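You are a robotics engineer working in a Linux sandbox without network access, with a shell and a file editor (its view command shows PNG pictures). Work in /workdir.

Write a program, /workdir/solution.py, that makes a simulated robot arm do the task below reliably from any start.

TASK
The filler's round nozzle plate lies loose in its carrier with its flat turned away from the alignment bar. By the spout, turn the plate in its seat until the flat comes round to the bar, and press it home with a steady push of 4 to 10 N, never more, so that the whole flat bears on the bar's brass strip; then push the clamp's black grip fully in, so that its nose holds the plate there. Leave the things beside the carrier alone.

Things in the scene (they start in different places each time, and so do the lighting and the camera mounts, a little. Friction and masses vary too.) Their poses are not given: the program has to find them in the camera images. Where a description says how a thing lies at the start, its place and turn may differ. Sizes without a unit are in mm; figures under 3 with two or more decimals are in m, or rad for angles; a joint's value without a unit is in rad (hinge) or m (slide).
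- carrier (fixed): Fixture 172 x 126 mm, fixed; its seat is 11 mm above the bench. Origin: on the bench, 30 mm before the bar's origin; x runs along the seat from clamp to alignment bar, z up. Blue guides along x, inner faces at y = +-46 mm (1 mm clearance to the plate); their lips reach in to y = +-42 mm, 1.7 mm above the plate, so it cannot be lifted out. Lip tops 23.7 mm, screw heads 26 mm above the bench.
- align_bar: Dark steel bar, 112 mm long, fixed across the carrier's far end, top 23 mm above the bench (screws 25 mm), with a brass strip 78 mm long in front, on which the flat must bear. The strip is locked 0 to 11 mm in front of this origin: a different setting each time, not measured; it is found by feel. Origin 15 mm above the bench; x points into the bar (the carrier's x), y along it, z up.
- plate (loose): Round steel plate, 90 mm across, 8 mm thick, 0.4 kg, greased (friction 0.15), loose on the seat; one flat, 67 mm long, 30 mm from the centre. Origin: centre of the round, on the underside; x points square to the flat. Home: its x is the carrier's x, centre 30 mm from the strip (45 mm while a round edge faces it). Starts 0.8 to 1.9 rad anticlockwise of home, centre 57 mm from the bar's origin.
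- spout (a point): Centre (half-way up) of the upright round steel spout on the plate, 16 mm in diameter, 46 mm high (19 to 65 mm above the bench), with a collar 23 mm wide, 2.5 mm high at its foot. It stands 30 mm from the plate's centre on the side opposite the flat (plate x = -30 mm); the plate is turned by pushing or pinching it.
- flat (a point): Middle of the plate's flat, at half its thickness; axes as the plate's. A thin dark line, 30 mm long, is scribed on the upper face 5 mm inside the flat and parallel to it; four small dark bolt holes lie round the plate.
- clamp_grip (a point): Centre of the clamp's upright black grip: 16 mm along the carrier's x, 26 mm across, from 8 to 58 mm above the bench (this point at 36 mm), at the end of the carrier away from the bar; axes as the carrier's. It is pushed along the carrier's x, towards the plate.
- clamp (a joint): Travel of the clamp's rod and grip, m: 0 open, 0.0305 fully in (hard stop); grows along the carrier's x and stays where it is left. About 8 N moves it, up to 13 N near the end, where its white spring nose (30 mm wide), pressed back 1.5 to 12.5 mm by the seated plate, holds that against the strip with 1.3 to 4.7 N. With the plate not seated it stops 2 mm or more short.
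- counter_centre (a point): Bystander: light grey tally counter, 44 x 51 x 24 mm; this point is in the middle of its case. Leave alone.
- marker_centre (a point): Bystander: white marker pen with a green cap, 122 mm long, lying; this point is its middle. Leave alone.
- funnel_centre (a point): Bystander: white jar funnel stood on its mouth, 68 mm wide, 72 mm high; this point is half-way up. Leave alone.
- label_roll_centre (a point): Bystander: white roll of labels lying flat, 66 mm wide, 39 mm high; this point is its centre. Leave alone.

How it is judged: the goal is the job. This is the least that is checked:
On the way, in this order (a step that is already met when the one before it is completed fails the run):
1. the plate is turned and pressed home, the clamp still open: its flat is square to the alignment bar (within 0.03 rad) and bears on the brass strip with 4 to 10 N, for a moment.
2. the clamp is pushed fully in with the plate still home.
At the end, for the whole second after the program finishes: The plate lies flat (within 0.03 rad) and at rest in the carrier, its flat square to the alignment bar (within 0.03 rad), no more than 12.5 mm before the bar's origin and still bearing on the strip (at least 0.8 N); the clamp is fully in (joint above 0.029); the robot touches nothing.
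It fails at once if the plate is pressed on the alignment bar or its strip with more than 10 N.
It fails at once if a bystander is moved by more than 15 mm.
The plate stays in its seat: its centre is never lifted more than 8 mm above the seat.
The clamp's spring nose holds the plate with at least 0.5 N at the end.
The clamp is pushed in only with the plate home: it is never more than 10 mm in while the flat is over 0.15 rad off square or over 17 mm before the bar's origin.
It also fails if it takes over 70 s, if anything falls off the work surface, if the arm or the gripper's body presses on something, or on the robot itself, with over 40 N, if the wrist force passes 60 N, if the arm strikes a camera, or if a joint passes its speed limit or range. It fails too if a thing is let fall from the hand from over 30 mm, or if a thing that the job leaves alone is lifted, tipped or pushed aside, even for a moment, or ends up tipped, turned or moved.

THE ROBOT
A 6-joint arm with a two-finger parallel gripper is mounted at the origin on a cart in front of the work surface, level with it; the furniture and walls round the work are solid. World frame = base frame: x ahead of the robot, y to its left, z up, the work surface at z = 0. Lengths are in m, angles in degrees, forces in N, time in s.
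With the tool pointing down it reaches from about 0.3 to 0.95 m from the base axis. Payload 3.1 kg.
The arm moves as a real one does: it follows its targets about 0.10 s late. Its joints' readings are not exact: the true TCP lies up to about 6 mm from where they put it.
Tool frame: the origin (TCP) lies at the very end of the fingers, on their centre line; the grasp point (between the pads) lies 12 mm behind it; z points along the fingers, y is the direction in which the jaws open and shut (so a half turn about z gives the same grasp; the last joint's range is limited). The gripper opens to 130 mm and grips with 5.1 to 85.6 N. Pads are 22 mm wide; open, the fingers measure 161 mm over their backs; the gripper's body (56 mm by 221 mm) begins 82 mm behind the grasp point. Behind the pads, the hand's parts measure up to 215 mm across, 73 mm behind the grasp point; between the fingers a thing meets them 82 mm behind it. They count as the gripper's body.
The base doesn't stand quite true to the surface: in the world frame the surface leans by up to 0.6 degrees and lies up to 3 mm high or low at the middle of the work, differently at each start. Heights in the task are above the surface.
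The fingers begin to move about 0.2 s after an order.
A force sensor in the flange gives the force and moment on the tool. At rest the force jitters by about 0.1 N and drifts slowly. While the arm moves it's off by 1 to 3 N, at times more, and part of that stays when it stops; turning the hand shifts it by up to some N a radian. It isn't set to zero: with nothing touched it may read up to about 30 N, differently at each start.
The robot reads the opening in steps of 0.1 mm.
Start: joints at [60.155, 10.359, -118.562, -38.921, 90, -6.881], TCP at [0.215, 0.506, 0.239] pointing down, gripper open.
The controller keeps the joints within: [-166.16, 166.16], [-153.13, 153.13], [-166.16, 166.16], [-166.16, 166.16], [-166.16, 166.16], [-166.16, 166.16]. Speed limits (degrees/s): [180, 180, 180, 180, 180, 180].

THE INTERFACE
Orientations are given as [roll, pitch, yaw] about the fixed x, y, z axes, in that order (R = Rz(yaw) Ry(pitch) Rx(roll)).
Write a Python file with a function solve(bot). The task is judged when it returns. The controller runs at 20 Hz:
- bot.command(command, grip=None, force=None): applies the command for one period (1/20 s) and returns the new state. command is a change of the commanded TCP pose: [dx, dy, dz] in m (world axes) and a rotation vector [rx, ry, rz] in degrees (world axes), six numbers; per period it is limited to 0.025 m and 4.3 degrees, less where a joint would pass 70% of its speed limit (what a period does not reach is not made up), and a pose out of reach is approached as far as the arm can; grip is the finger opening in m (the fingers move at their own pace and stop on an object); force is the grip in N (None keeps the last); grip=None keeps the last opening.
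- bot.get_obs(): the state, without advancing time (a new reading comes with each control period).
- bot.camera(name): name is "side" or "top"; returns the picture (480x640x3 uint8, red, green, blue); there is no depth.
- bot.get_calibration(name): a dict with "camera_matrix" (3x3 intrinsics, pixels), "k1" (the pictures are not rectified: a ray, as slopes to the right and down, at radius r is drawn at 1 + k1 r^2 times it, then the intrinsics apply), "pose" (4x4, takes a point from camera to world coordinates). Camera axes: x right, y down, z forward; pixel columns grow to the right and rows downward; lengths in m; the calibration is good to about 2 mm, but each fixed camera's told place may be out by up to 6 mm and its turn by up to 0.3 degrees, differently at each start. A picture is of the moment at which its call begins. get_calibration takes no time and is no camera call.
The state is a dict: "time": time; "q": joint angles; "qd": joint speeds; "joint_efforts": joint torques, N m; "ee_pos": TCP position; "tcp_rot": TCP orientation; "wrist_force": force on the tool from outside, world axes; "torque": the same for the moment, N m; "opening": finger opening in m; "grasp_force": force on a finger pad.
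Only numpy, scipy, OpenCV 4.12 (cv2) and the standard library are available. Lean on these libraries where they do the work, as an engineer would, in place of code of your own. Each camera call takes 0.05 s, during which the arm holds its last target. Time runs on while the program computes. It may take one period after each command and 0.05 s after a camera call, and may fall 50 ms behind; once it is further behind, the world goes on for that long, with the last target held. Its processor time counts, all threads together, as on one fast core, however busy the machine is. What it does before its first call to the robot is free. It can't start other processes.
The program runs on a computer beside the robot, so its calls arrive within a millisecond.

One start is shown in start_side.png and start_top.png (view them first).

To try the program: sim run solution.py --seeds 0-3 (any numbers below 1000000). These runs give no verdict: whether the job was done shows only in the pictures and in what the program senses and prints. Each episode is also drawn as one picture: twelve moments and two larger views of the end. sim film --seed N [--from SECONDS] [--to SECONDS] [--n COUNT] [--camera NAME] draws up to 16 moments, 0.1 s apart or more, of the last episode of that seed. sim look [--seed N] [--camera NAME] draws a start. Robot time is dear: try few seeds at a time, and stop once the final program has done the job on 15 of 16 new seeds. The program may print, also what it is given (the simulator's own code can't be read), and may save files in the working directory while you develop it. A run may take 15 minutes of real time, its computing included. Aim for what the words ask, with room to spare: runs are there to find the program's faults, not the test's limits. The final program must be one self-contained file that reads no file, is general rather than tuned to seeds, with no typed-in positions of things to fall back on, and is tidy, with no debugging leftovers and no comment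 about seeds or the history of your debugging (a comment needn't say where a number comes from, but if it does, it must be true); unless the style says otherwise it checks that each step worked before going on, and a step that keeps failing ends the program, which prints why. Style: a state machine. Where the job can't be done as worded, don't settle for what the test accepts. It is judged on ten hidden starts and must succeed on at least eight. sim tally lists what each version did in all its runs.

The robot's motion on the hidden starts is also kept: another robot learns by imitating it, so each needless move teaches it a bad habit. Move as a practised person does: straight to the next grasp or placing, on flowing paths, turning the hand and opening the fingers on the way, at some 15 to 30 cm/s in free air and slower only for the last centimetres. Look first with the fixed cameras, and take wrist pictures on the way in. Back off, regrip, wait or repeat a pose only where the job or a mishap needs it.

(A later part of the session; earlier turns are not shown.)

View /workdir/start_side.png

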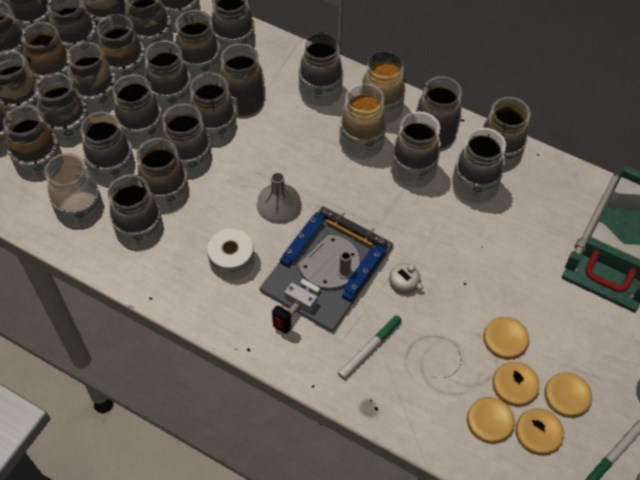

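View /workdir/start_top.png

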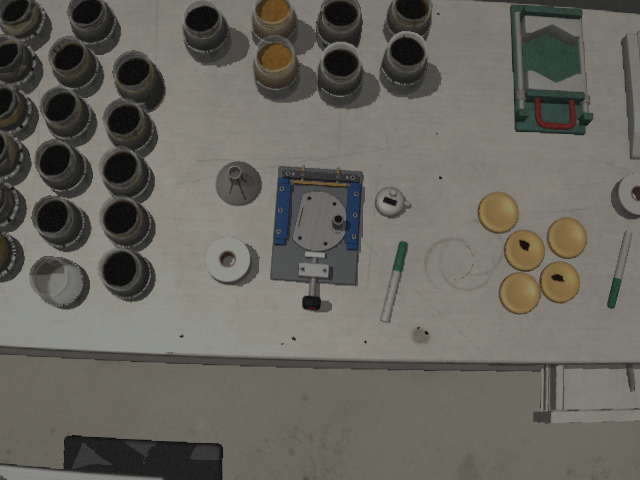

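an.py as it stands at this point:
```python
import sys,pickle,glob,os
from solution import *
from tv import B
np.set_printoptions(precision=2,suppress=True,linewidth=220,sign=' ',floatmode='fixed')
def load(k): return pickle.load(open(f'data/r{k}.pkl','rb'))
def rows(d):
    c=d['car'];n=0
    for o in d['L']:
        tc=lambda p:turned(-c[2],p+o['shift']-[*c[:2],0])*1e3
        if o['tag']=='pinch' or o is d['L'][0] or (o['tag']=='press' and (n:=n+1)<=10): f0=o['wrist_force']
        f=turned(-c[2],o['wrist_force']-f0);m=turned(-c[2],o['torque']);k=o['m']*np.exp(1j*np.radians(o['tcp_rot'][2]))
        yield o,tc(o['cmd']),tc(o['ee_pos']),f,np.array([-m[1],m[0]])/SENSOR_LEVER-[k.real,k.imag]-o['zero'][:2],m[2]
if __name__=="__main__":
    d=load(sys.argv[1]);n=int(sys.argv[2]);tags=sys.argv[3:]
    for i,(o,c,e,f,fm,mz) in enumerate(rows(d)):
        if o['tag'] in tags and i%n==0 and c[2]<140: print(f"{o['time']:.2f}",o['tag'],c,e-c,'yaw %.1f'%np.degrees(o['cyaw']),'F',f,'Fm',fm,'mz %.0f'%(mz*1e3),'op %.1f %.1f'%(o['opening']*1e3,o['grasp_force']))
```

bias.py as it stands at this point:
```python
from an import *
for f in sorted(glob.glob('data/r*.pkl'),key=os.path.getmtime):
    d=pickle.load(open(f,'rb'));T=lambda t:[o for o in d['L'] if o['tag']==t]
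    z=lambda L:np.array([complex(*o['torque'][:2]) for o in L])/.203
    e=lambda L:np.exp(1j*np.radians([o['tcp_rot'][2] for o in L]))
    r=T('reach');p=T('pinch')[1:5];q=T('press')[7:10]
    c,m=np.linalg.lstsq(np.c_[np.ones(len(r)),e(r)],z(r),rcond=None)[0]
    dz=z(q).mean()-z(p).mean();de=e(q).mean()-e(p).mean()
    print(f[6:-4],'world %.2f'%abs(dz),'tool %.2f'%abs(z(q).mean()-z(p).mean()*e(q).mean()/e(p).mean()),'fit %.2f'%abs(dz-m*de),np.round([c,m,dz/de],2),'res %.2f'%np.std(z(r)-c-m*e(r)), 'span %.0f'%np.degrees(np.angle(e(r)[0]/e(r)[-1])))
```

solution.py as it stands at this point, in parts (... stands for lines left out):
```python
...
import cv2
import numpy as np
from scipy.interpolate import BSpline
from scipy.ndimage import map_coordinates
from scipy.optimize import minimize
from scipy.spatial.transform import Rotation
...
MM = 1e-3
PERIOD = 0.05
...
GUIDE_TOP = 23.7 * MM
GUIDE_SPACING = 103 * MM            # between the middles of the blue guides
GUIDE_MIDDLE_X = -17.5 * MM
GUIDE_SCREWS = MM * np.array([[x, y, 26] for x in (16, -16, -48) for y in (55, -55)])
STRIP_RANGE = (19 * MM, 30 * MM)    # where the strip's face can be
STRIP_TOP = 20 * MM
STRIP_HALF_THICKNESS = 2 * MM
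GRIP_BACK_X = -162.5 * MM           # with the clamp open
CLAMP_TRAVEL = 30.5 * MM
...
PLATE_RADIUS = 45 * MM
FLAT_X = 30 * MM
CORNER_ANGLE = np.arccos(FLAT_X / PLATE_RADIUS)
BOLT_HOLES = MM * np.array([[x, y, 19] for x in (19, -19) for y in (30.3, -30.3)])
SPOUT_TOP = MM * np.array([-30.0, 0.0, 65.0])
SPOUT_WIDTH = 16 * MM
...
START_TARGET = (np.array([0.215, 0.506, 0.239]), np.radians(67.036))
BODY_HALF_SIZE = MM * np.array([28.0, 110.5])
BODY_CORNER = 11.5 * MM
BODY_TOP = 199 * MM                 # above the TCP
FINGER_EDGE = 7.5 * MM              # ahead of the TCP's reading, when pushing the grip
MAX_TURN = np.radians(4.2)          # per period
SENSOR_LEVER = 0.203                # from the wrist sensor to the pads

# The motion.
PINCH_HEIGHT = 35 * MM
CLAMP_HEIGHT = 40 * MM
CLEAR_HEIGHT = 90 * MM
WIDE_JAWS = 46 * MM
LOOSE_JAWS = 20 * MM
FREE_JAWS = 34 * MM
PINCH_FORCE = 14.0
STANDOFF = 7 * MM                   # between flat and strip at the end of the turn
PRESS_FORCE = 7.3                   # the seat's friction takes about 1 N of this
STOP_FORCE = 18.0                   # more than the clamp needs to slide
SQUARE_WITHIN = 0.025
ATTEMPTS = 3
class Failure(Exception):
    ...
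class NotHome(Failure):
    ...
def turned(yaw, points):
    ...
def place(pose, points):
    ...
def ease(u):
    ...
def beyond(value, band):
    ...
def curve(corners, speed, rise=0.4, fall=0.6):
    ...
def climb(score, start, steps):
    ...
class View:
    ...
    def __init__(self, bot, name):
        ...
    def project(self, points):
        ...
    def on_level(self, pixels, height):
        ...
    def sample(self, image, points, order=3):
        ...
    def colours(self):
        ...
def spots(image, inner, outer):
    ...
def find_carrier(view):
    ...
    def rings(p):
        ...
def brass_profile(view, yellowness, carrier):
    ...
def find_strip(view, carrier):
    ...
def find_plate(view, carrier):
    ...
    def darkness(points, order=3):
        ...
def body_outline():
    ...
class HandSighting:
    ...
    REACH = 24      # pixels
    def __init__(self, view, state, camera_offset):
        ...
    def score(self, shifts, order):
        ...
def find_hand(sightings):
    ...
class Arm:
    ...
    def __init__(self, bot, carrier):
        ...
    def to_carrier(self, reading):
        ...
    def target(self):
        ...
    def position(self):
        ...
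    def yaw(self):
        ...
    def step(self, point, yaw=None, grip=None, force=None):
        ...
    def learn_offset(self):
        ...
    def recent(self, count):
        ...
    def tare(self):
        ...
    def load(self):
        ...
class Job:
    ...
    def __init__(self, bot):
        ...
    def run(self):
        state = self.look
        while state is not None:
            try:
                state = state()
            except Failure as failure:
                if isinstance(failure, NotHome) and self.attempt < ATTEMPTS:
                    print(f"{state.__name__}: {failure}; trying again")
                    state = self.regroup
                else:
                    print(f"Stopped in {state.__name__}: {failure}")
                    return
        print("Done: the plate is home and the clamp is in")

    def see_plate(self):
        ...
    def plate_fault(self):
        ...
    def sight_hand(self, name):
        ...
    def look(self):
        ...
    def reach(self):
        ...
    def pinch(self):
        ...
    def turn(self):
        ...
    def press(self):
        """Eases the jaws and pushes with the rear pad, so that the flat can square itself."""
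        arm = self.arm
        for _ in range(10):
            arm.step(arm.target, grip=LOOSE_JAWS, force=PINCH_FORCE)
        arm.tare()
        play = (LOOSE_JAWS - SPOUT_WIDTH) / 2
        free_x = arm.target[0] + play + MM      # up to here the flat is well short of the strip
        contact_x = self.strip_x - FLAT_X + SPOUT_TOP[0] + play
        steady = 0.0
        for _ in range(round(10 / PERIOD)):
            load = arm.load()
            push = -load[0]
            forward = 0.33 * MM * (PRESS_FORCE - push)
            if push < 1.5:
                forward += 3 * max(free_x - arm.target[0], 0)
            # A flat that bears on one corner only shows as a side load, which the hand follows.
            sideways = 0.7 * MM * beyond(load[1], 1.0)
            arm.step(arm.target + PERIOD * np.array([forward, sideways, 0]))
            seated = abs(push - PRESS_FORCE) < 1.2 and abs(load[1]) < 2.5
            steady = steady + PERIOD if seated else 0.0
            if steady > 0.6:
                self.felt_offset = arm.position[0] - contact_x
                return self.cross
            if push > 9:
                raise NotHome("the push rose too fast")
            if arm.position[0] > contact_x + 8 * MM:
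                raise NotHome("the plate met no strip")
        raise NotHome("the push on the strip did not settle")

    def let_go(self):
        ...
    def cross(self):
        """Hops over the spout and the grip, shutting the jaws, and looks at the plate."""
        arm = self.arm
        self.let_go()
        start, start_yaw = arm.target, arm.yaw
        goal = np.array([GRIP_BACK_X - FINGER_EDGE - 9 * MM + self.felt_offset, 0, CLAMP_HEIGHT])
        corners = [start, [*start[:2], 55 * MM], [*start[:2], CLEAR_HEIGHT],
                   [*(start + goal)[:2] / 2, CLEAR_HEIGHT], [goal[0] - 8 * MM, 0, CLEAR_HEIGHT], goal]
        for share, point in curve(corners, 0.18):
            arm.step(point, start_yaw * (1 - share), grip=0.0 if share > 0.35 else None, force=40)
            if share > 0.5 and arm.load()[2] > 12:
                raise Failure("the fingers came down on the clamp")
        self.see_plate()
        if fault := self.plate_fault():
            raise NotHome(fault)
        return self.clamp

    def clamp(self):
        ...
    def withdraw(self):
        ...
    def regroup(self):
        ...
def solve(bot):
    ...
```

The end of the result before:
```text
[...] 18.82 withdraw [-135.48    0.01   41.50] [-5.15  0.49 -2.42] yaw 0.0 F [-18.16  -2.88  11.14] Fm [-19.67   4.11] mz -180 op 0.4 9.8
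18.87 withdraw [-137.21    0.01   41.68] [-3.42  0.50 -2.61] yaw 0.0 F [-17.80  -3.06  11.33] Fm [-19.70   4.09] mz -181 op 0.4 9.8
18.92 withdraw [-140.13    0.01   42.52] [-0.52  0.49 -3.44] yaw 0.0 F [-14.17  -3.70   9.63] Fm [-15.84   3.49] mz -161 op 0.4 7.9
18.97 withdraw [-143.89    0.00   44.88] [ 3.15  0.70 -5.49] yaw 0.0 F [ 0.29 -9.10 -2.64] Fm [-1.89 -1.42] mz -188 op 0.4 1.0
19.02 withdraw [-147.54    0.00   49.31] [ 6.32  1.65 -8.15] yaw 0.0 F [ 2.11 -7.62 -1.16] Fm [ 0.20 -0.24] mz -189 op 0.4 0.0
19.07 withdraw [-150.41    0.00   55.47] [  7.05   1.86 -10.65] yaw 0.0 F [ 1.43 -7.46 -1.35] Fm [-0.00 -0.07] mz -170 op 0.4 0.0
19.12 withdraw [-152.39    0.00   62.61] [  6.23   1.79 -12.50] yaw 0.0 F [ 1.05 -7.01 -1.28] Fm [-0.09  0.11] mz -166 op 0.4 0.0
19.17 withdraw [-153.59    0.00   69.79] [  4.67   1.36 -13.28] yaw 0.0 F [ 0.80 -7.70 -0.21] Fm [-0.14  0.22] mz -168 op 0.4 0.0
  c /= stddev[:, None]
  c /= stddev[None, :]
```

```bash
cd /workdir; python3 - <<'E'
s=open('solution.py').read()
def R(a,b):
    global s
    assert s.count(a)==1,a
    s=s.replace(a,b)
R("""        corners = [start, [*start[:2], 55 * MM], [*start[:2], CLEAR_HEIGHT],
                   [*(start + goal)[:2] / 2, CLEAR_HEIGHT], [goal[0] - 8 * MM, 0, CLEAR_HEIGHT], goal]""",
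"""        corners = [start, [start[0] + 5 * MM, start[1], CLEAR_HEIGHT],
                   [goal[0] - 12 * MM, 0, CLEAR_HEIGHT], goal]""")
R("CLEAR_HEIGHT = 90","CLEAR_HEIGHT = 100")
R("        steady = 0.0\n        for _ in range(round(10 / PERIOD)):","        steady, rest = 0.0, arm.position\n        for _ in range(round(12 / PERIOD)):")
R("""            seated = abs(push - PRESS_FORCE) < 1.2 and abs(load[1]) < 2.5
            steady = steady + PERIOD if seated else 0.0
""","""            still = np.linalg.norm(arm.position - rest) < 0.15 * MM
            if still and abs(push - PRESS_FORCE) < 1.2 and abs(load[1]) < 2.5:
                steady += PERIOD
            else:
                steady, rest = 0.0, arm.position
""")
open('solution.py','w').write(s)
E
cat > touch2.py <<'E'
CLEAN=False
def HOOK(j):
    cl,w=j.clamp,j.withdraw;X=[]
    def feel():
        a=j.arm
        for _ in range(8):a.step(a.target)
        a.tare();r=[]
        for _ in range(200):
            a.step(a.target+[.00015,0,0]);r.append((-a.load()[0],a.position[0]))
            if r[-1][0]>4:break
        X.append(np.interp(3,*np.array(r[-6:]).T))
    def clamp():
        feel();a=j.arm
        for _,p in curve([a.target,a.target-[.003,0,0],a.target-[.006,0,0]],.03):a.step(p)
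        for _ in range(8):a.step(a.target)
        return cl()
    def withdraw():
        a=j.arm;s=a.position;w()
        for _ in range(30):a.step(a.target)
        for _,p in curve([a.target,[s[0]-.02,0,.04],[s[0]-.006,0,.04]],.1):a.step(p)
        feel();print('travel by touch',(X[1]-X[0])*1e3)
    j.clamp,j.withdraw=clamp,withdraw
E
cat solution.py harness.py touch2.py > dev.py; sim run dev.py --seeds 1,9 | grep -v drawn
```

```text
seed 1: ran (28.88 s, 0.13 s of it while the program computed)
  peaks (forces smoothed over 0.04 s; joint_speed as a share of its limit): {'wrist_N': 24.28, 'joint_speed': 0.48}
  printed:
    travel by touch 29.459955511663082
    Done: the plate is home and the clamp is in
    id 2848162 T 27.5833 shift [-2.32  0.08  3.74] strip 21.77621113185726 plate [-7.84  0.98  0.15]
seed 9: ran (30.53 s, 0.18 s of it while the program computed)
  peaks (forces smoothed over 0.04 s; joint_speed as a share of its limit): {'wrist_N': 23.5, 'joint_speed': 0.49}
  printed:
    travel by touch 29.52041994346155
    Done: the plate is home and the clamp is in
    id 2570944 T 29.2333 shift [3.66 1.64 1.39] strip 19.84327832935448 plate [-9.96 -0.94 -0.13]
2 run
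```

```bash
cd /workdir; python3 - <<'E'
from an import *
for k in(2848162,2570944):
    R=list(rows(load(k)));print(k)
    for i,r in enumerate(R):
        if r[0]['tag'] in('clamp','withdraw') and (-r[4][0]>1 ): print(f"{r[0]['time']:.2f}:{r[2][0]:.2f},{r[2][2]:.1f}:{-r[4][0]:.1f}",end='  ')
    print()
E
```

```text
2848162
18.18:-170.09,39.5:1.4  18.23:-170.09,39.4:2.2  18.28:-170.07,39.4:3.2  18.33:-170.06,39.4:4.3  18.38:-170.05,39.4:5.4  18.43:-170.04,39.4:5.5  18.48:-170.04,39.4:5.4  18.53:-170.04,39.4:5.4  18.58:-170.04,39.4:5.4  18.63:-170.06,39.4:4.1  19.73:-169.78,40.4:8.5  19.78:-167.87,40.4:8.8  19.83:-165.59,40.4:8.9  19.88:-163.25,40.4:9.0  19.93:-160.89,40.3:9.1  19.98:-158.49,40.3:9.0  20.03:-156.07,40.3:9.0  20.08:-153.72,40.3:8.9  20.13:-151.58,40.2:8.9  20.18:-149.72,40.2:9.6  20.23:-148.35,40.2:10.2  20.28:-147.19,40.2:10.4  20.33:-146.25,40.2:10.7  20.38:-145.52,40.2:10.8  20.43:-144.96,40.2:11.0  20.48:-144.51,40.2:11.1  20.53:-144.15,40.2:11.1  20.58:-143.82,40.2:11.2  20.63:-143.51,40.2:11.2  20.68:-143.21,40.2:11.4  20.73:-142.92,40.2:11.5  20.78:-142.63,40.2:11.6  20.83:-142.34,40.2:11.7  20.88:-142.04,40.2:11.9  20.93:-141.74,40.1:11.9  20.98:-141.42,40.2:12.0  21.03:-141.12,40.1:12.1  21.08:-140.82,40.1:12.1  21.13:-140.52,40.1:13.3  21.18:-140.50,40.1:15.2  21.23:-140.49,40.1:17.0  21.28:-140.48,40.1:18.9  21.33:-140.47,40.1:20.3  21.38:-140.47,40.1:20.4  21.43:-140.48,40.0:20.4  21.48:-140.50,40.1:16.5  21.53:-140.60,40.4:1.9  27.43:-140.64,39.5:1.2  27.48:-140.61,39.5:2.1  27.53:-140.61,39.4:3.1  27.58:-140.60,39.4:4.1  
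2570944
19.68:-169.10,39.5:1.4  19.73:-169.08,39.5:2.1  19.78:-169.08,39.5:2.9  19.83:-169.07,39.4:3.9  19.88:-169.05,39.4:5.0  19.93:-169.05,39.4:5.8  19.98:-169.05,39.4:5.9  20.03:-169.04,39.4:5.9  20.08:-169.04,39.4:5.9  20.13:-169.05,39.4:5.9  20.18:-169.07,39.4:4.2  21.28:-168.81,40.4:8.4  21.33:-166.87,40.5:8.8  21.38:-164.58,40.5:8.9  21.43:-162.24,40.4:9.0  21.48:-159.88,40.4:9.0  21.53:-157.48,40.4:9.0  21.58:-155.07,40.4:9.0  21.63:-152.71,40.4:9.0  21.68:-150.60,40.4:9.8  21.73:-148.94,40.3:10.3  21.78:-147.52,40.3:10.6  21.83:-146.37,40.3:10.9  21.88:-145.46,40.3:11.1  21.93:-144.73,40.3:11.3  21.98:-144.17,40.3:11.5  22.03:-143.73,40.3:11.5  22.08:-143.37,40.3:11.6  22.13:-143.06,40.3:11.7  22.18:-142.77,40.3:11.9  22.23:-142.47,40.3:12.0  22.28:-142.18,40.3:11.9  22.33:-141.88,40.3:12.1  22.38:-141.56,40.3:12.2  22.43:-141.26,40.3:12.3  22.48:-140.95,40.3:12.4  22.53:-140.65,40.3:12.5  22.58:-140.34,40.3:12.6  22.63:-140.03,40.3:12.8  22.68:-139.72,40.3:12.8  22.73:-139.46,40.3:13.9  22.78:-139.44,40.3:15.6  22.83:-139.44,40.2:17.2  22.88:-139.43,40.2:18.8  22.93:-139.42,40.2:20.0  22.98:-139.42,40.2:20.1  23.03:-139.42,40.2:20.1  23.08:-139.45,40.2:17.1  23.13:-139.52,40.5:2.8  29.08:-139.59,39.5:1.5  29.13:-139.57,39.5:2.3  29.18:-139.55,39.5:3.3  29.23:-139.54,39.4:4.2
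```

```bash
cd /workdir; python3 - <<'E'
s=open('solution.py').read()
def R(a,b):
    global s
    assert s.count(a)==1,a
    s=s.replace(a,b)
R("        steady, rest = 0.0, arm.position\n        for","        steady, rest, peak = 0.0, arm.position, 0.0\n        for")
R("            push = -load[0]\n","            push = -load[0]\n            peak = max(peak, push)\n")
R("""                self.felt_offset = arm.position[0] - contact_x
""","""                print(f"Pressed home with {push:.1f} N (at most {peak:.1f} N)")
                self.felt_offset = arm.position[0] - contact_x
""")
R("""        print("Done: the plate is home and the clamp is in")""","""        print(f"Done: the clamp is on its stop and the flat is {self.plate[2]:.3f} rad off square")""")
open('solution.py','w').write(s)
E
python3 - <<'E'
from an import *
ims=[]
for f in sorted(glob.glob('data/r*.pkl')):
    d=pickle.load(open(f,'rb'))
    for p in d['pics']:
        if p[1] in('cross','withdraw','regroup'):
            v=View(B(p[3],d['cal']['top']),0);c=d['seen']['top'];pl=find_plate(v,c);sh=-np.log(v.grey+10)
            print(p[1],v.sample(spots(sh,.8,2.2),place(c,place(pl,BOLT_HOLES))),v.sample(spots(sh,2.2,4),place(c,place(pl,SPOUT_TOP[None]))))
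E
sed -n '/^# -* arm/,$p' solution.py; awk 'length>100' solution.py
```

```text
cross [ 0.74  0.77  0.70  0.74] [ 0.59]
withdraw [ 0.79  0.72  0.70  0.76] [ 0.59]
cross [ 0.60  0.61  0.58  0.62] [ 0.45]
withdraw [ 0.64  0.65  0.58  0.60] [ 0.45]
cross [ 0.49  0.47  0.49  0.46] [ 0.34]
withdraw [ 0.49  0.47  0.53  0.49] [ 0.33]
cross [ 0.66  0.67  0.67  0.60] [ 0.51]
withdraw [ 0.66  0.63  0.71  0.62] [ 0.54]
cross [ 0.53  0.54  0.57  0.52] [ 0.38]
withdraw [ 0.55  0.54  0.53  0.57] [ 0.38]
cross [ 0.40  0.40  0.38  0.41] [ 0.27]
withdraw [ 0.40  0.42  0.39  0.41] [ 0.27]
regroup [ 0.62  0.61  0.61  0.62] [ 0.45]
cross [ 0.62  0.62  0.56  0.62] [ 0.44]
withdraw [ 0.58  0.60  0.60  0.60] [ 0.44]
cross [ 0.57  0.60  0.62  0.63] [ 0.46]
withdraw [ 0.57  0.58  0.63  0.58] [ 0.44]
# ----------------------------------------------------------------------------------- arm

class Arm:
    """Moves the downward-pointing hand in the carrier's frame and reads the load on it."""

    def __init__(self, bot, carrier):
        self.bot, self.carrier = bot, carrier
        self.state = bot.get_obs()
        self.shift = np.zeros(3)        # where the hand really is, less its reading
        self.world_target, self.world_yaw = START_TARGET
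        self.headings, self.readings = [], []
        self.turning_offset = 0j        # the part of the sensor's offset that turns with the hand
        self.zero = np.zeros(3)

    def to_carrier(self, reading):
        return turned(-self.carrier[2], reading + self.shift - [*self.carrier[:2], 0])

    @property
    def target(self):
        return self.to_carrier(self.world_target)

    @property
    def position(self):
        return self.to_carrier(self.state["ee_pos"])

    @property
    def yaw(self):
        return self.world_yaw - self.carrier[2]

    def step(self, point, yaw=None, grip=None, force=None):
        """Commands a pose for one period and takes the sensor's reading."""
        target = place(self.carrier, point) - self.shift
        turn = 0.0 if yaw is None else np.clip(yaw - self.yaw, -MAX_TURN, MAX_TURN)
        self.state = self.bot.command([*(target - self.world_target), 0, 0, np.degrees(turn)],
                                      grip=grip, force=force)
        self.world_target, self.world_yaw = target, self.world_yaw + turn
        # The level force on the pads is taken from its moment, which is the steadier reading.
        moment = turned(-self.carrier[2], self.state["torque"]) / SENSOR_LEVER
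        self.readings.append([-moment[1], moment[0], self.state["wrist_force"][2]])
        self.headings.append(np.exp(1j * np.radians(self.state["tcp_rot"][2])))

    def learn_offset(self):
        """Fits the turning part of the offset to the readings so far, all taken in free air."""
        level = np.array(self.readings) @ [1, 1j, 0]
        terms = np.c_[self.headings, np.ones(len(level))]
        self.turning_offset = np.linalg.lstsq(terms, level, rcond=None)[0][0]

    def recent(self, count):
        offset = self.turning_offset * np.mean(self.headings[-count:])
        return np.mean(self.readings[-count:], axis=0) - [offset.real, offset.imag, 0]

    def tare(self):
        """Takes the last few readings as no load."""
        self.zero = self.recent(4)

    def load(self):
        """The force on the pads, in the carrier's axes."""
        return self.recent(1) - self.zero


# ----------------------------------------------------------------------------------- job

class Job:
    """The state machine: each state is a method that returns the next one."""

    def __init__(self, bot):
        self.bot = bot
        self.arm = None
        self.carrier_seen = {}      # the carrier's world pose as each camera has it
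        self.plate = None           # in the carrier's frame
        self.strip_x = None
        self.felt_offset = 0.0      # how much further on the strip was felt than expected
        self.attempt = 1

    def run(self):
        state = self.look
        while state is not None:
            try:
                state = state()
            except Failure as failure:
                if isinstance(failure, NotHome) and self.attempt < ATTEMPTS:
                    print(f"{state.__name__}: {failure}; trying again")
                    state = self.regroup
                else:
                    print(f"Stopped in {state.__name__}: {failure}")
                    return
        print(f"Done: the clamp is on its stop and the flat is {self.plate[2]:.3f} rad off square")

    def see_plate(self):
        self.plate = find_plate(View(self.bot, "top"), self.carrier_seen["top"])

    def plate_fault(self):
        """Why the plate, as last seen, is not home; None if it is."""
        x, _, angle = self.plate
        gap = self.strip_x - x - FLAT_X
        if abs(angle) > SQUARE_WITHIN or abs(gap) > 2.5 * MM:
            return f"the flat is {angle:.3f} rad off square and {gap / MM:.1f} mm from the strip"
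        return None

    def sight_hand(self, name):
        state = self.bot.get_obs()
        offset = self.carrier_seen[name] - self.arm.carrier
        return HandSighting(View(self.bot, name), state, [*offset[:2], 0])

    def look(self):
        """Finds the carrier in both cameras, and the plate and strip in it."""
        top, side = View(self.bot, "top"), View(self.bot, "side")
        self.carrier_seen = {"top": find_carrier(top), "side": find_carrier(side)}
        difference = self.carrier_seen["side"] - self.carrier_seen["top"]
        if np.linalg.norm(difference[:2]) > 35 * MM or abs(difference[2]) > 0.05:
            raise Failure("the two cameras disagree about where the carrier is")
        self.plate = find_plate(top, self.carrier_seen["top"])
        self.strip_x = find_strip(top, self.carrier_seen["top"])
        self.arm = Arm(self.bot, self.carrier_seen["top"] + 0.35 * difference)
        return self.reach

    def reach(self):
        """Swings over and down round the spout; pictures on the way down correct the aim."""
        arm = self.arm
        start, start_yaw = arm.target, arm.yaw
        # Any error of aim is better made towards the clamp's soft nose than towards the strip.
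        goal = place(self.plate, [SPOUT_TOP[0], 0, PINCH_HEIGHT]) - [MM, 0, 0]
        goal_yaw = self.plate[2] - np.pi / 2        # the jaws shut along the plate's x
        corners = [start, 0.2 * start + 0.8 * np.array([*goal[:2], 0.215]),
                   [*goal[:2], 0.18], [*goal[:2], 0.08], goal]
        speed = np.clip(0.4 * np.linalg.norm(goal - start), 0.15, 0.29)

        cameras, sightings, shift = ["top", "side"], [], None
        for count, (share, point) in enumerate(curve(corners, speed, fall=1.3)):
            if shift is not None:
                arm.shift = arm.shift + 0.3 * (shift - arm.shift)
            arm.step(point, start_yaw + (goal_yaw - start_yaw) * ease(share / 0.8), grip=WIDE_JAWS)
            if point[2] > 95 * MM:
                arm.tare()
            elif arm.load()[2] > 12:
                raise NotHome("a finger came down on something")
            if cameras and point[2] < 0.135 and count % 2 == 0:
                sightings.append(self.sight_hand(cameras.pop(0)))
            elif not cameras and shift is None:
                shift = find_hand(sightings)
        if self.attempt == 1:
            arm.learn_offset()
        return self.pinch

    def pinch(self):
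        """Shuts the jaws gently on the spout."""
        arm = self.arm
        for count in range(30):
            opening = SPOUT_WIDTH + (8 - 2 * count) * MM
            arm.step(arm.target, grip=max(opening, 0), force=PINCH_FORCE)
            if count == 2:      # the arm has come to rest and the fingers have yet to move
                arm.tare()
            if arm.state["grasp_force"] > 0.7 * PINCH_FORCE:
                break
        if abs(arm.state["opening"] - SPOUT_WIDTH) > 2 * MM:
            raise NotHome(f"the jaws shut to {arm.state['opening'] / MM:.1f} mm, not on the spout")
        return self.turn

    def turn(self):
        """Turns the plate about its centre, and slides it on as the flat makes room."""
        arm = self.arm
        start_x, start_y, start_angle = self.plate
        end_x = self.strip_x - FLAT_X - STANDOFF
        duration = 1.2 + 0.8 * abs(start_angle)
        progress, give = 0.0, np.zeros(3)
        for _ in range(round(3 * duration / PERIOD)):
            load = arm.load()
            if np.linalg.norm(load) > 25:
                raise NotHome("the plate jammed while turning")
            # The hand gives way to the guides, seat and strip, and waits while the strip resists.
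            give += PERIOD * MM * np.array([1.0, 0.8, 0.5]) * beyond(load, 2.0)
            progress += PERIOD / duration * (1 - ease((-load[0] - 2.5) / 2.5))
            share = ease(progress)
            angle = start_angle * (1 - share)
            overhang = PLATE_RADIUS * np.cos(max(CORNER_ANGLE - abs(angle), 0))
            clear_x = start_x - MM - 2 * MM * ease(progress / 0.25)
            room = (PLATE_RADIUS - overhang) / (PLATE_RADIUS - FLAT_X)
            x = clear_x + (end_x - clear_x) * room * ease(progress / 0.5)
            spout = place([x, start_y * (1 - share), angle], [SPOUT_TOP[0], 0, PINCH_HEIGHT])
            arm.step(spout + give, angle - np.pi / 2)
            if arm.state["opening"] < SPOUT_WIDTH - 3 * MM:
                raise NotHome("the spout slipped out of the jaws")
            if progress >= 1:
                return self.press
        raise NotHome("the plate would not turn")

    def press(self):
        """Eases the jaws and pushes with the rear pad, so that the flat can square itself."""
        arm = self.arm
        for _ in range(10):
            arm.step(arm.target, grip=LOOSE_JAWS, force=PINCH_FORCE)
        arm.tare()
        play = (LOOSE_JAWS - SPOUT_WIDTH) / 2
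        free_x = arm.target[0] + play + MM      # up to here the flat is well short of the strip
        contact_x = self.strip_x - FLAT_X + SPOUT_TOP[0] + play
        steady, rest, peak = 0.0, arm.position, 0.0
        for _ in range(round(12 / PERIOD)):
            load = arm.load()
            push = -load[0]
            peak = max(peak, push)
            forward = 0.33 * MM * (PRESS_FORCE - push)
            if push < 1.5:
                forward += 3 * max(free_x - arm.target[0], 0)
            # A flat that bears on one corner only shows as a side load, which the hand follows.
            sideways = 0.7 * MM * beyond(load[1], 1.0)
            arm.step(arm.target + PERIOD * np.array([forward, sideways, 0]))
            still = np.linalg.norm(arm.position - rest) < 0.15 * MM
            if still and abs(push - PRESS_FORCE) < 1.2 and abs(load[1]) < 2.5:
                steady += PERIOD
            else:
                steady, rest = 0.0, arm.position
            if steady > 0.6:
                print(f"Pressed home with {push:.1f} N (at most {peak:.1f} N)")
                self.felt_offset = arm.position[0] - contact_x
                return self.cross
            if push > 9:
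                raise NotHome("the push rose too fast")
            if arm.position[0] > contact_x + 8 * MM:
                raise NotHome("the plate met no strip")
        raise NotHome("the push on the strip did not settle")

    def let_go(self):
        """Opens the jaws clear of the spout."""
        opening = max(self.arm.state["opening"], FREE_JAWS)
        for _ in range(5):
            self.arm.step(self.arm.target, grip=opening)

    def cross(self):
        """Hops over the spout and the grip, shutting the jaws, and looks at the plate."""
        arm = self.arm
        self.let_go()
        start, start_yaw = arm.target, arm.yaw
        goal = np.array([GRIP_BACK_X - FINGER_EDGE - 9 * MM + self.felt_offset, 0, CLAMP_HEIGHT])
        corners = [start, [start[0] + 5 * MM, start[1], CLEAR_HEIGHT],
                   [goal[0] - 12 * MM, 0, CLEAR_HEIGHT], goal]
        for share, point in curve(corners, 0.18):
            arm.step(point, start_yaw * (1 - share), grip=0.0 if share > 0.35 else None, force=40)
            if share > 0.5 and arm.load()[2] > 12:
                raise Failure("the fingers came down on the clamp")
        self.see_plate()
        if fault := self.plate_fault():
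            raise NotHome(fault)
        return self.clamp

    def clamp(self):
        """Pushes the grip with the shut fingers until the clamp is on its stop."""
        arm = self.arm
        arm.tare()
        stop_x = GRIP_BACK_X - FINGER_EDGE + CLAMP_TRAVEL + self.felt_offset
        for count in range(round(6 / PERIOD)):
            short, load = stop_x - arm.position[0], arm.load()
            if -load[0] > STOP_FORCE:
                if short > 2 * MM:
                    raise Failure(f"the clamp stopped {short / MM:.1f} mm short")
                return self.withdraw
            if short < -10 * MM:
                break
            speed = np.clip(3 * (short - 2 * MM), 7 * MM, 50 * MM) * ease((count + 1) / 4)
            arm.step(arm.target + PERIOD * np.array([speed, *(0.5 * MM * beyond(load[1:], 2.0))]))
        raise Failure("the fingers did not feel the clamp's stop")

    def withdraw(self):
        """Draws the hand back and up, and looks that the plate is still home."""
        arm = self.arm
        start = arm.target
        back = start[0] - 20 * MM
        for _, point in curve([start, [back, 0, start[2]], [back, 0, CLEAR_HEIGHT]], 0.15, fall=0.4):
            arm.step(point)
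        self.see_plate()
        if fault := self.plate_fault():
            raise Failure(fault)
        return None

    def regroup(self):
        """Lets go, lifts the hand out of the top camera's way and finds the plate again."""
        arm = self.arm
        self.attempt += 1
        self.let_go()
        start, start_yaw = arm.target, arm.yaw
        corners = [start, [*start[:2], 0.1], [*start[:2], 0.15], [GRIP_BACK_X - 40 * MM, 0, 0.16]]
        for share, point in curve(corners, 0.18):
            arm.step(point, start_yaw * (1 - share))
        self.see_plate()
        return self.reach


def solve(bot):
    Job(bot).run()
        outward *= np.sign(((view.project(points + MM * normals) - pixels) * outward).sum(1))[:, None]
        moved = self.view.project(self.middle + shifts) - self.view.project(self.middle) + self.REACH
        return map_coordinates(self.fit, moved.T[::-1], order=order, mode="nearest", prefilter=False)
        for _, point in curve([start, [back, 0, start[2]], [back, 0, CLEAR_HEIGHT]], 0.15, fall=0.4):
```

```bash
cd /workdir; python3 - <<'E'
s=open('solution.py').read()
def R(a,b):
    global s
    assert s.count(a)==1,a
    s=s.replace(a,b)
R("        outward *= np.sign(((view.project(points + MM * normals) - pixels) * outward).sum(1))[:, None]\n",
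"        outside = view.project(points + MM * normals) - pixels\n        outward *= np.sign((outside * outward).sum(axis=1, keepdims=True))\n")
R("""        moved = self.view.project(self.middle + shifts) - self.view.project(self.middle) + self.REACH
        return map_coordinates(self.fit, moved.T[::-1], order=order, mode="nearest", prefilter=False)""",
"""        moved = self.view.project(self.middle + shifts) - self.view.project(self.middle)
        return map_coordinates(self.fit, moved.T[::-1] + self.REACH, order=order,
                               mode="nearest", prefilter=False)""")
R("        for _, point in curve([start, [back, 0, start[2]], [back, 0, CLEAR_HEIGHT]], 0.15, fall=0.4):",
"        corners = [start, [back, 0, start[2]], [back, 0, CLEAR_HEIGHT]]\n        for _, point in curve(corners, 0.15, fall=0.4):")
open('solution.py','w').write(s)
E
sim run solution.py --seeds 100-103
```

```text
seed 100: ran (19.12 s, 0.12 s of it while the program computed)
  peaks (forces smoothed over 0.04 s; joint_speed as a share of its limit): {'wrist_N': 27.19, 'joint_speed': 0.44}
  printed:
    Pressed home with 7.1 N (at most 7.1 N)
    Done: the clamp is on its stop and the flat is -0.001 rad off square
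seed 101: ran (17.67 s, 0.12 s of it while the program computed)
  peaks (forces smoothed over 0.04 s; joint_speed as a share of its limit): {'wrist_N': 24.15, 'joint_speed': 0.47}
  printed:
    Pressed home with 6.8 N (at most 6.8 N)
    Done: the clamp is on its stop and the flat is -0.001 rad off square
seed 102: ran (17.66 s, 0.11 s of it while the program computed)
  peaks (forces smoothed over 0.04 s; joint_speed as a share of its limit): {'wrist_N': 27.38, 'joint_speed': 0.44}
  printed:
    Pressed home with 6.9 N (at most 6.9 N)
    Done: the clamp is on its stop and the flat is 0.001 rad off square
seed 103: ran (18.27 s, 0.17 s of it while the program computed)
  peaks (forces smoothed over 0.04 s; joint_speed as a share of its limit): {'wrist_N': 24.62, 'joint_speed': 0.48}
  printed:
    Pressed home with 6.9 N (at most 6.9 N)
    Done: the clamp is on its stop and the flat is 0.001 rad off square
seed 100 drawn, picture: /workdir/pics/film_33_100.png
seed 101 drawn, picture: /workdir/pics/film_33_101.png
seed 102 drawn, picture: /workdir/pics/film_33_102.png
seed 103 drawn, picture: /workdir/pics/film_33_103.png
4 run
```

View /workdir/pics/film_33_100.png

```bash
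cd /workdir; sim run solution.py --seeds 104-109 | grep -v -e drawn -e printed
```

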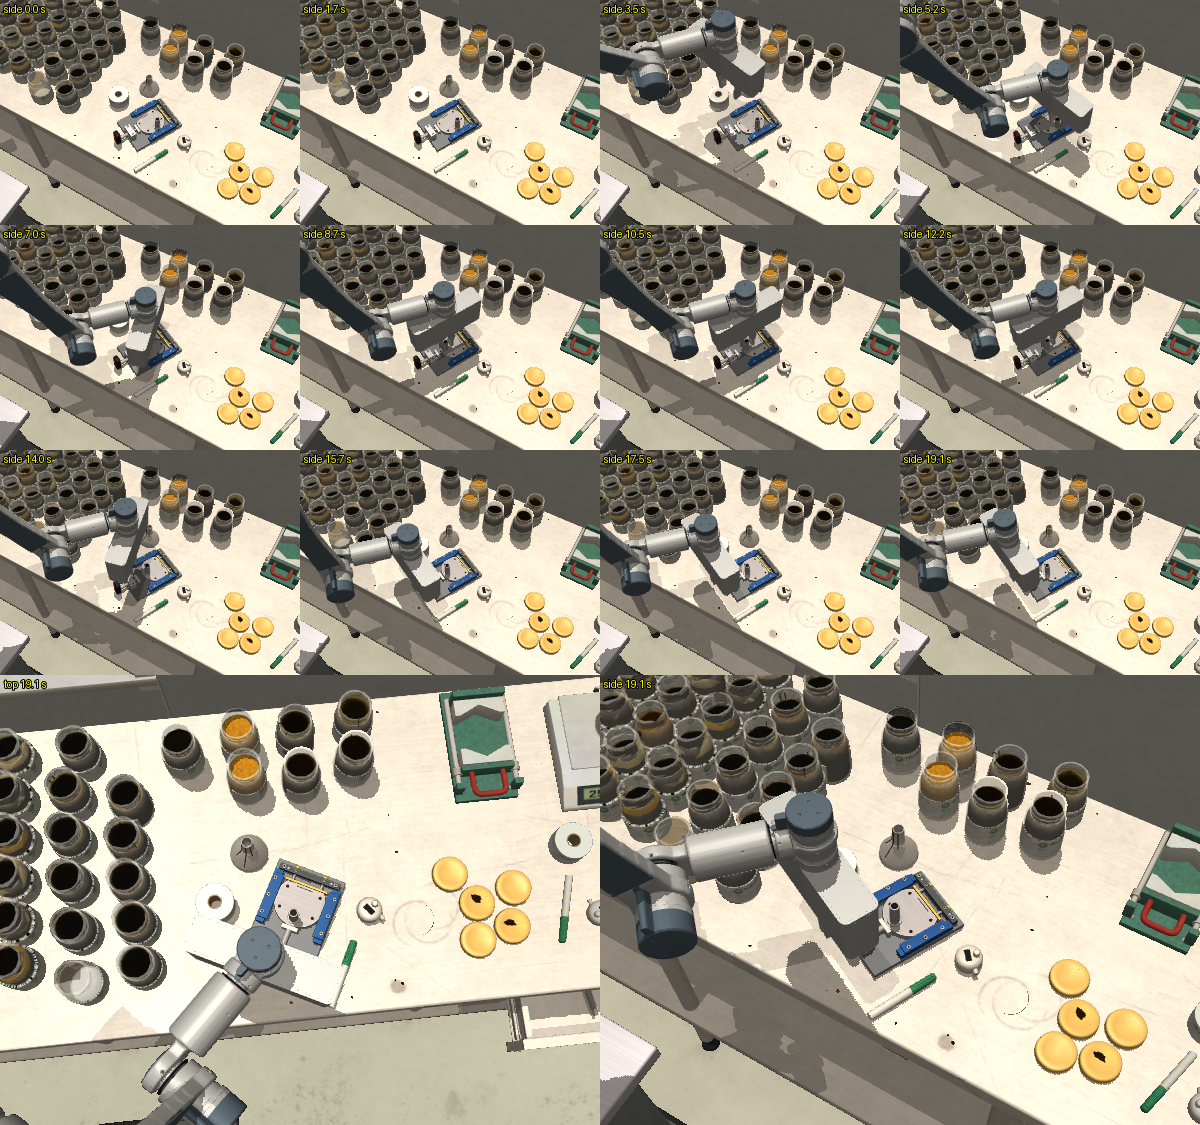

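```text
seed 104: ran (18.57 s, 0.12 s of it while the program computed)
  peaks (forces smoothed over 0.04 s; joint_speed as a share of its limit): {'wrist_N': 28.86, 'joint_speed': 0.44}
    Pressed home with 7.1 N (at most 7.1 N)
    Done: the clamp is on its stop and the flat is 0.002 rad off square
seed 105: ran (17.33 s, 0.13 s of it while the program computed)
  peaks (forces smoothed over 0.04 s; joint_speed as a share of its limit): {'wrist_N': 30.12, 'joint_speed': 0.44}
    Pressed home with 7.1 N (at most 7.1 N)
    Done: the clamp is on its stop and the flat is 0.000 rad off square
seed 106: ran (18.09 s, 0.14 s of it while the program computed)
  peaks (forces smoothed over 0.04 s; joint_speed as a share of its limit): {'wrist_N': 30.07, 'joint_speed': 0.45}
    Pressed home with 6.5 N (at most 6.5 N)
    Done: the clamp is on its stop and the flat is -0.002 rad off square
seed 107: ran (18.7 s, 0.1 s of it while the program computed)
  peaks (forces smoothed over 0.04 s; joint_speed as a share of its limit): {'wrist_N': 23.64, 'joint_speed': 0.48}
    Pressed home with 7.0 N (at most 7.0 N)
    Done: the clamp is on its stop and the flat is -0.001 rad off square
seed 108: ran (19.12 s, 0.07 s of it while the program computed)
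  peaks (forces smoothed over 0.04 s; joint_speed as a share of its limit): {'wrist_N': 25.63, 'joint_speed': 0.46}
    Pressed home with 6.8 N (at most 6.8 N)
    Done: the clamp is on its stop and the flat is -0.001 rad off square
seed 109: ran (18.85 s)
  peaks (forces smoothed over 0.04 s; joint_speed as a share of its limit): {'wrist_N': 29.68, 'joint_speed': 0.43}
    Pressed home with 7.0 N (at most 7.1 N)
    Done: the clamp is on its stop and the flat is -0.002 rad off square
6 run
```

```bash
cd /workdir; sim run solution.py --seeds 110-115 | grep -v -e drawn -e printed; sim tally; python3 - <<'E'
import cv2,glob,numpy as np
t=[]
for s in range(100,116):
    a=cv2.imread(glob.glob(f'pics/film_*_{s}.png')[0]);t.append(cv2.resize(a[790:1030,160:440],None,fx=1.6,fy=1.6,interpolation=cv2.INTER_CUBIC))
cv2.imwrite('a.png',np.vstack([np.hstack(t[i:i+4]) for i in range(0,16,4)]))
E
```

View /workdir/a.png

```text
seed 110: ran (18.6 s, 0.2 s of it while the program computed)
  peaks (forces smoothed over 0.04 s; joint_speed as a share of its limit): {'wrist_N': 28.32, 'joint_speed': 0.46}
    Pressed home with 6.9 N (at most 6.9 N)
    Done: the clamp is on its stop and the flat is 0.004 rad off square
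seed 111: ran (19.22 s, 0.12 s of it while the program computed)
  peaks (forces smoothed over 0.04 s; joint_speed as a share of its limit): {'wrist_N': 27.1, 'joint_speed': 0.48}
    Pressed home with 7.0 N (at most 7.0 N)
    Done: the clamp is on its stop and the flat is -0.002 rad off square
seed 112: ran (17.0 s, 0.15 s of it while the program computed)
  peaks (forces smoothed over 0.04 s; joint_speed as a share of its limit): {'wrist_N': 27.92, 'joint_speed': 0.46}
    Pressed home with 7.1 N (at most 7.1 N)
    Done: the clamp is on its stop and the flat is 0.001 rad off square
seed 113: ran (17.55 s, 0.2 s of it while the program computed)
  peaks (forces smoothed over 0.04 s; joint_speed as a share of its limit): {'wrist_N': 28.65, 'joint_speed': 0.46}
    Pressed home with 7.0 N (at most 7.0 N)
    Done: the clamp is on its stop and the flat is 0.000 rad off square
seed 114: ran (19.11 s, 0.06 s of it while the program computed)
  peaks (forces smoothed over 0.04 s; joint_speed as a share of its limit): {'wrist_N': 25.79, 'joint_speed': 0.47}
    Pressed home with 6.6 N (at most 6.6 N)
    Done: the clamp is on its stop and the flat is 0.001 rad off square
seed 115: ran (17.9 s)
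  peaks (forces smoothed over 0.04 s; joint_speed as a share of its limit): {'wrist_N': 27.92, 'joint_speed': 0.47}
    Pressed home with 6.6 N (at most 6.6 N)
    Done: the clamp is on its stop and the flat is -0.003 rad off square
6 run
version 1, cap.py: 2 runs, on seeds 0-1; peak wrist force 0 N, highest fall 0 mm, largest shift of a thing to be left alone 0 mm
version 2, cap.py: 10 runs, on seeds 2-11; peak wrist force 0 N, highest fall 0 mm, largest shift of a thing to be left alone 0 mm
version 3, e1.py: 1 runs, on seeds 1; peak wrist force 12 N, highest fall 0 mm, largest shift of a thing to be left alone 0 mm
version 4, dev.py: 1 runs, on seeds 1; peak wrist force 28 N, highest fall 0 mm, largest shift of a thing to be left alone 0 mm
version 5, dev.py: 5 runs, on seeds 2-6; peak wrist force 32 N, highest fall 0 mm, largest shift of a thing to be left alone 0 mm
version 6, dev.py: 5 runs, on seeds 7-11; peak wrist force 34 N, highest fall 0 mm, largest shift of a thing to be left alone 0 mm
version 7, dev.py: 3 runs, on seeds 0-2; peak wrist force 26 N, highest fall 0 mm, largest shift of a thing to be left alone 0 mm
version 8, dev.py: 2 runs, on seeds 1,9; peak wrist force 24 N, highest fall 0 mm, largest shift of a thing to be left alone 0 mm
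version 9, solution.py as it stands: 16 runs, on seeds 100-115; peak wrist force 30 N, highest fall 0 mm, largest shift of a thing to be left alone 0 mm
```

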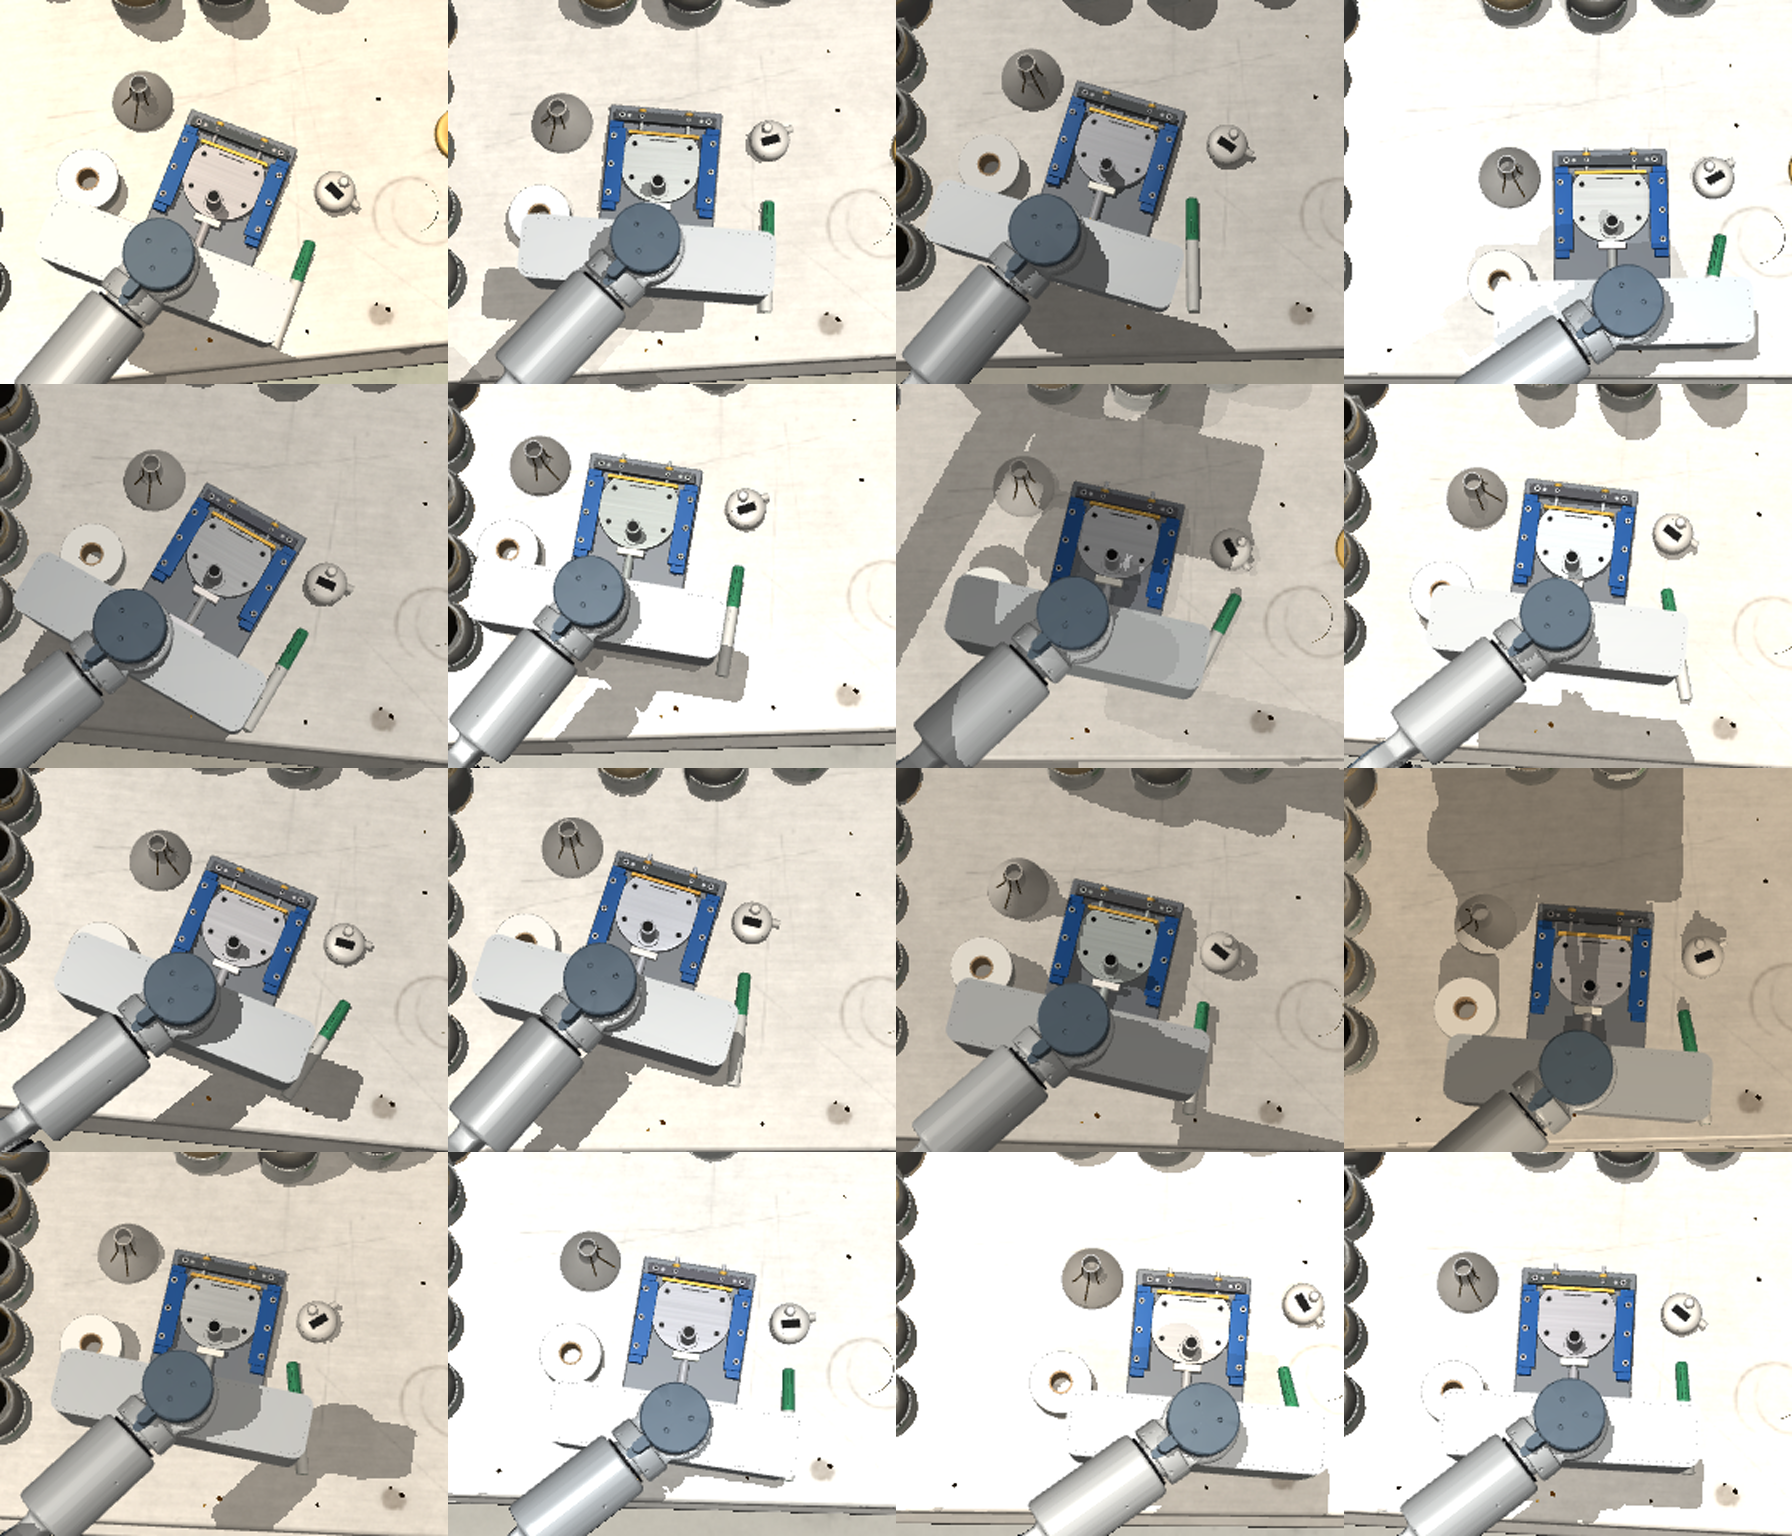

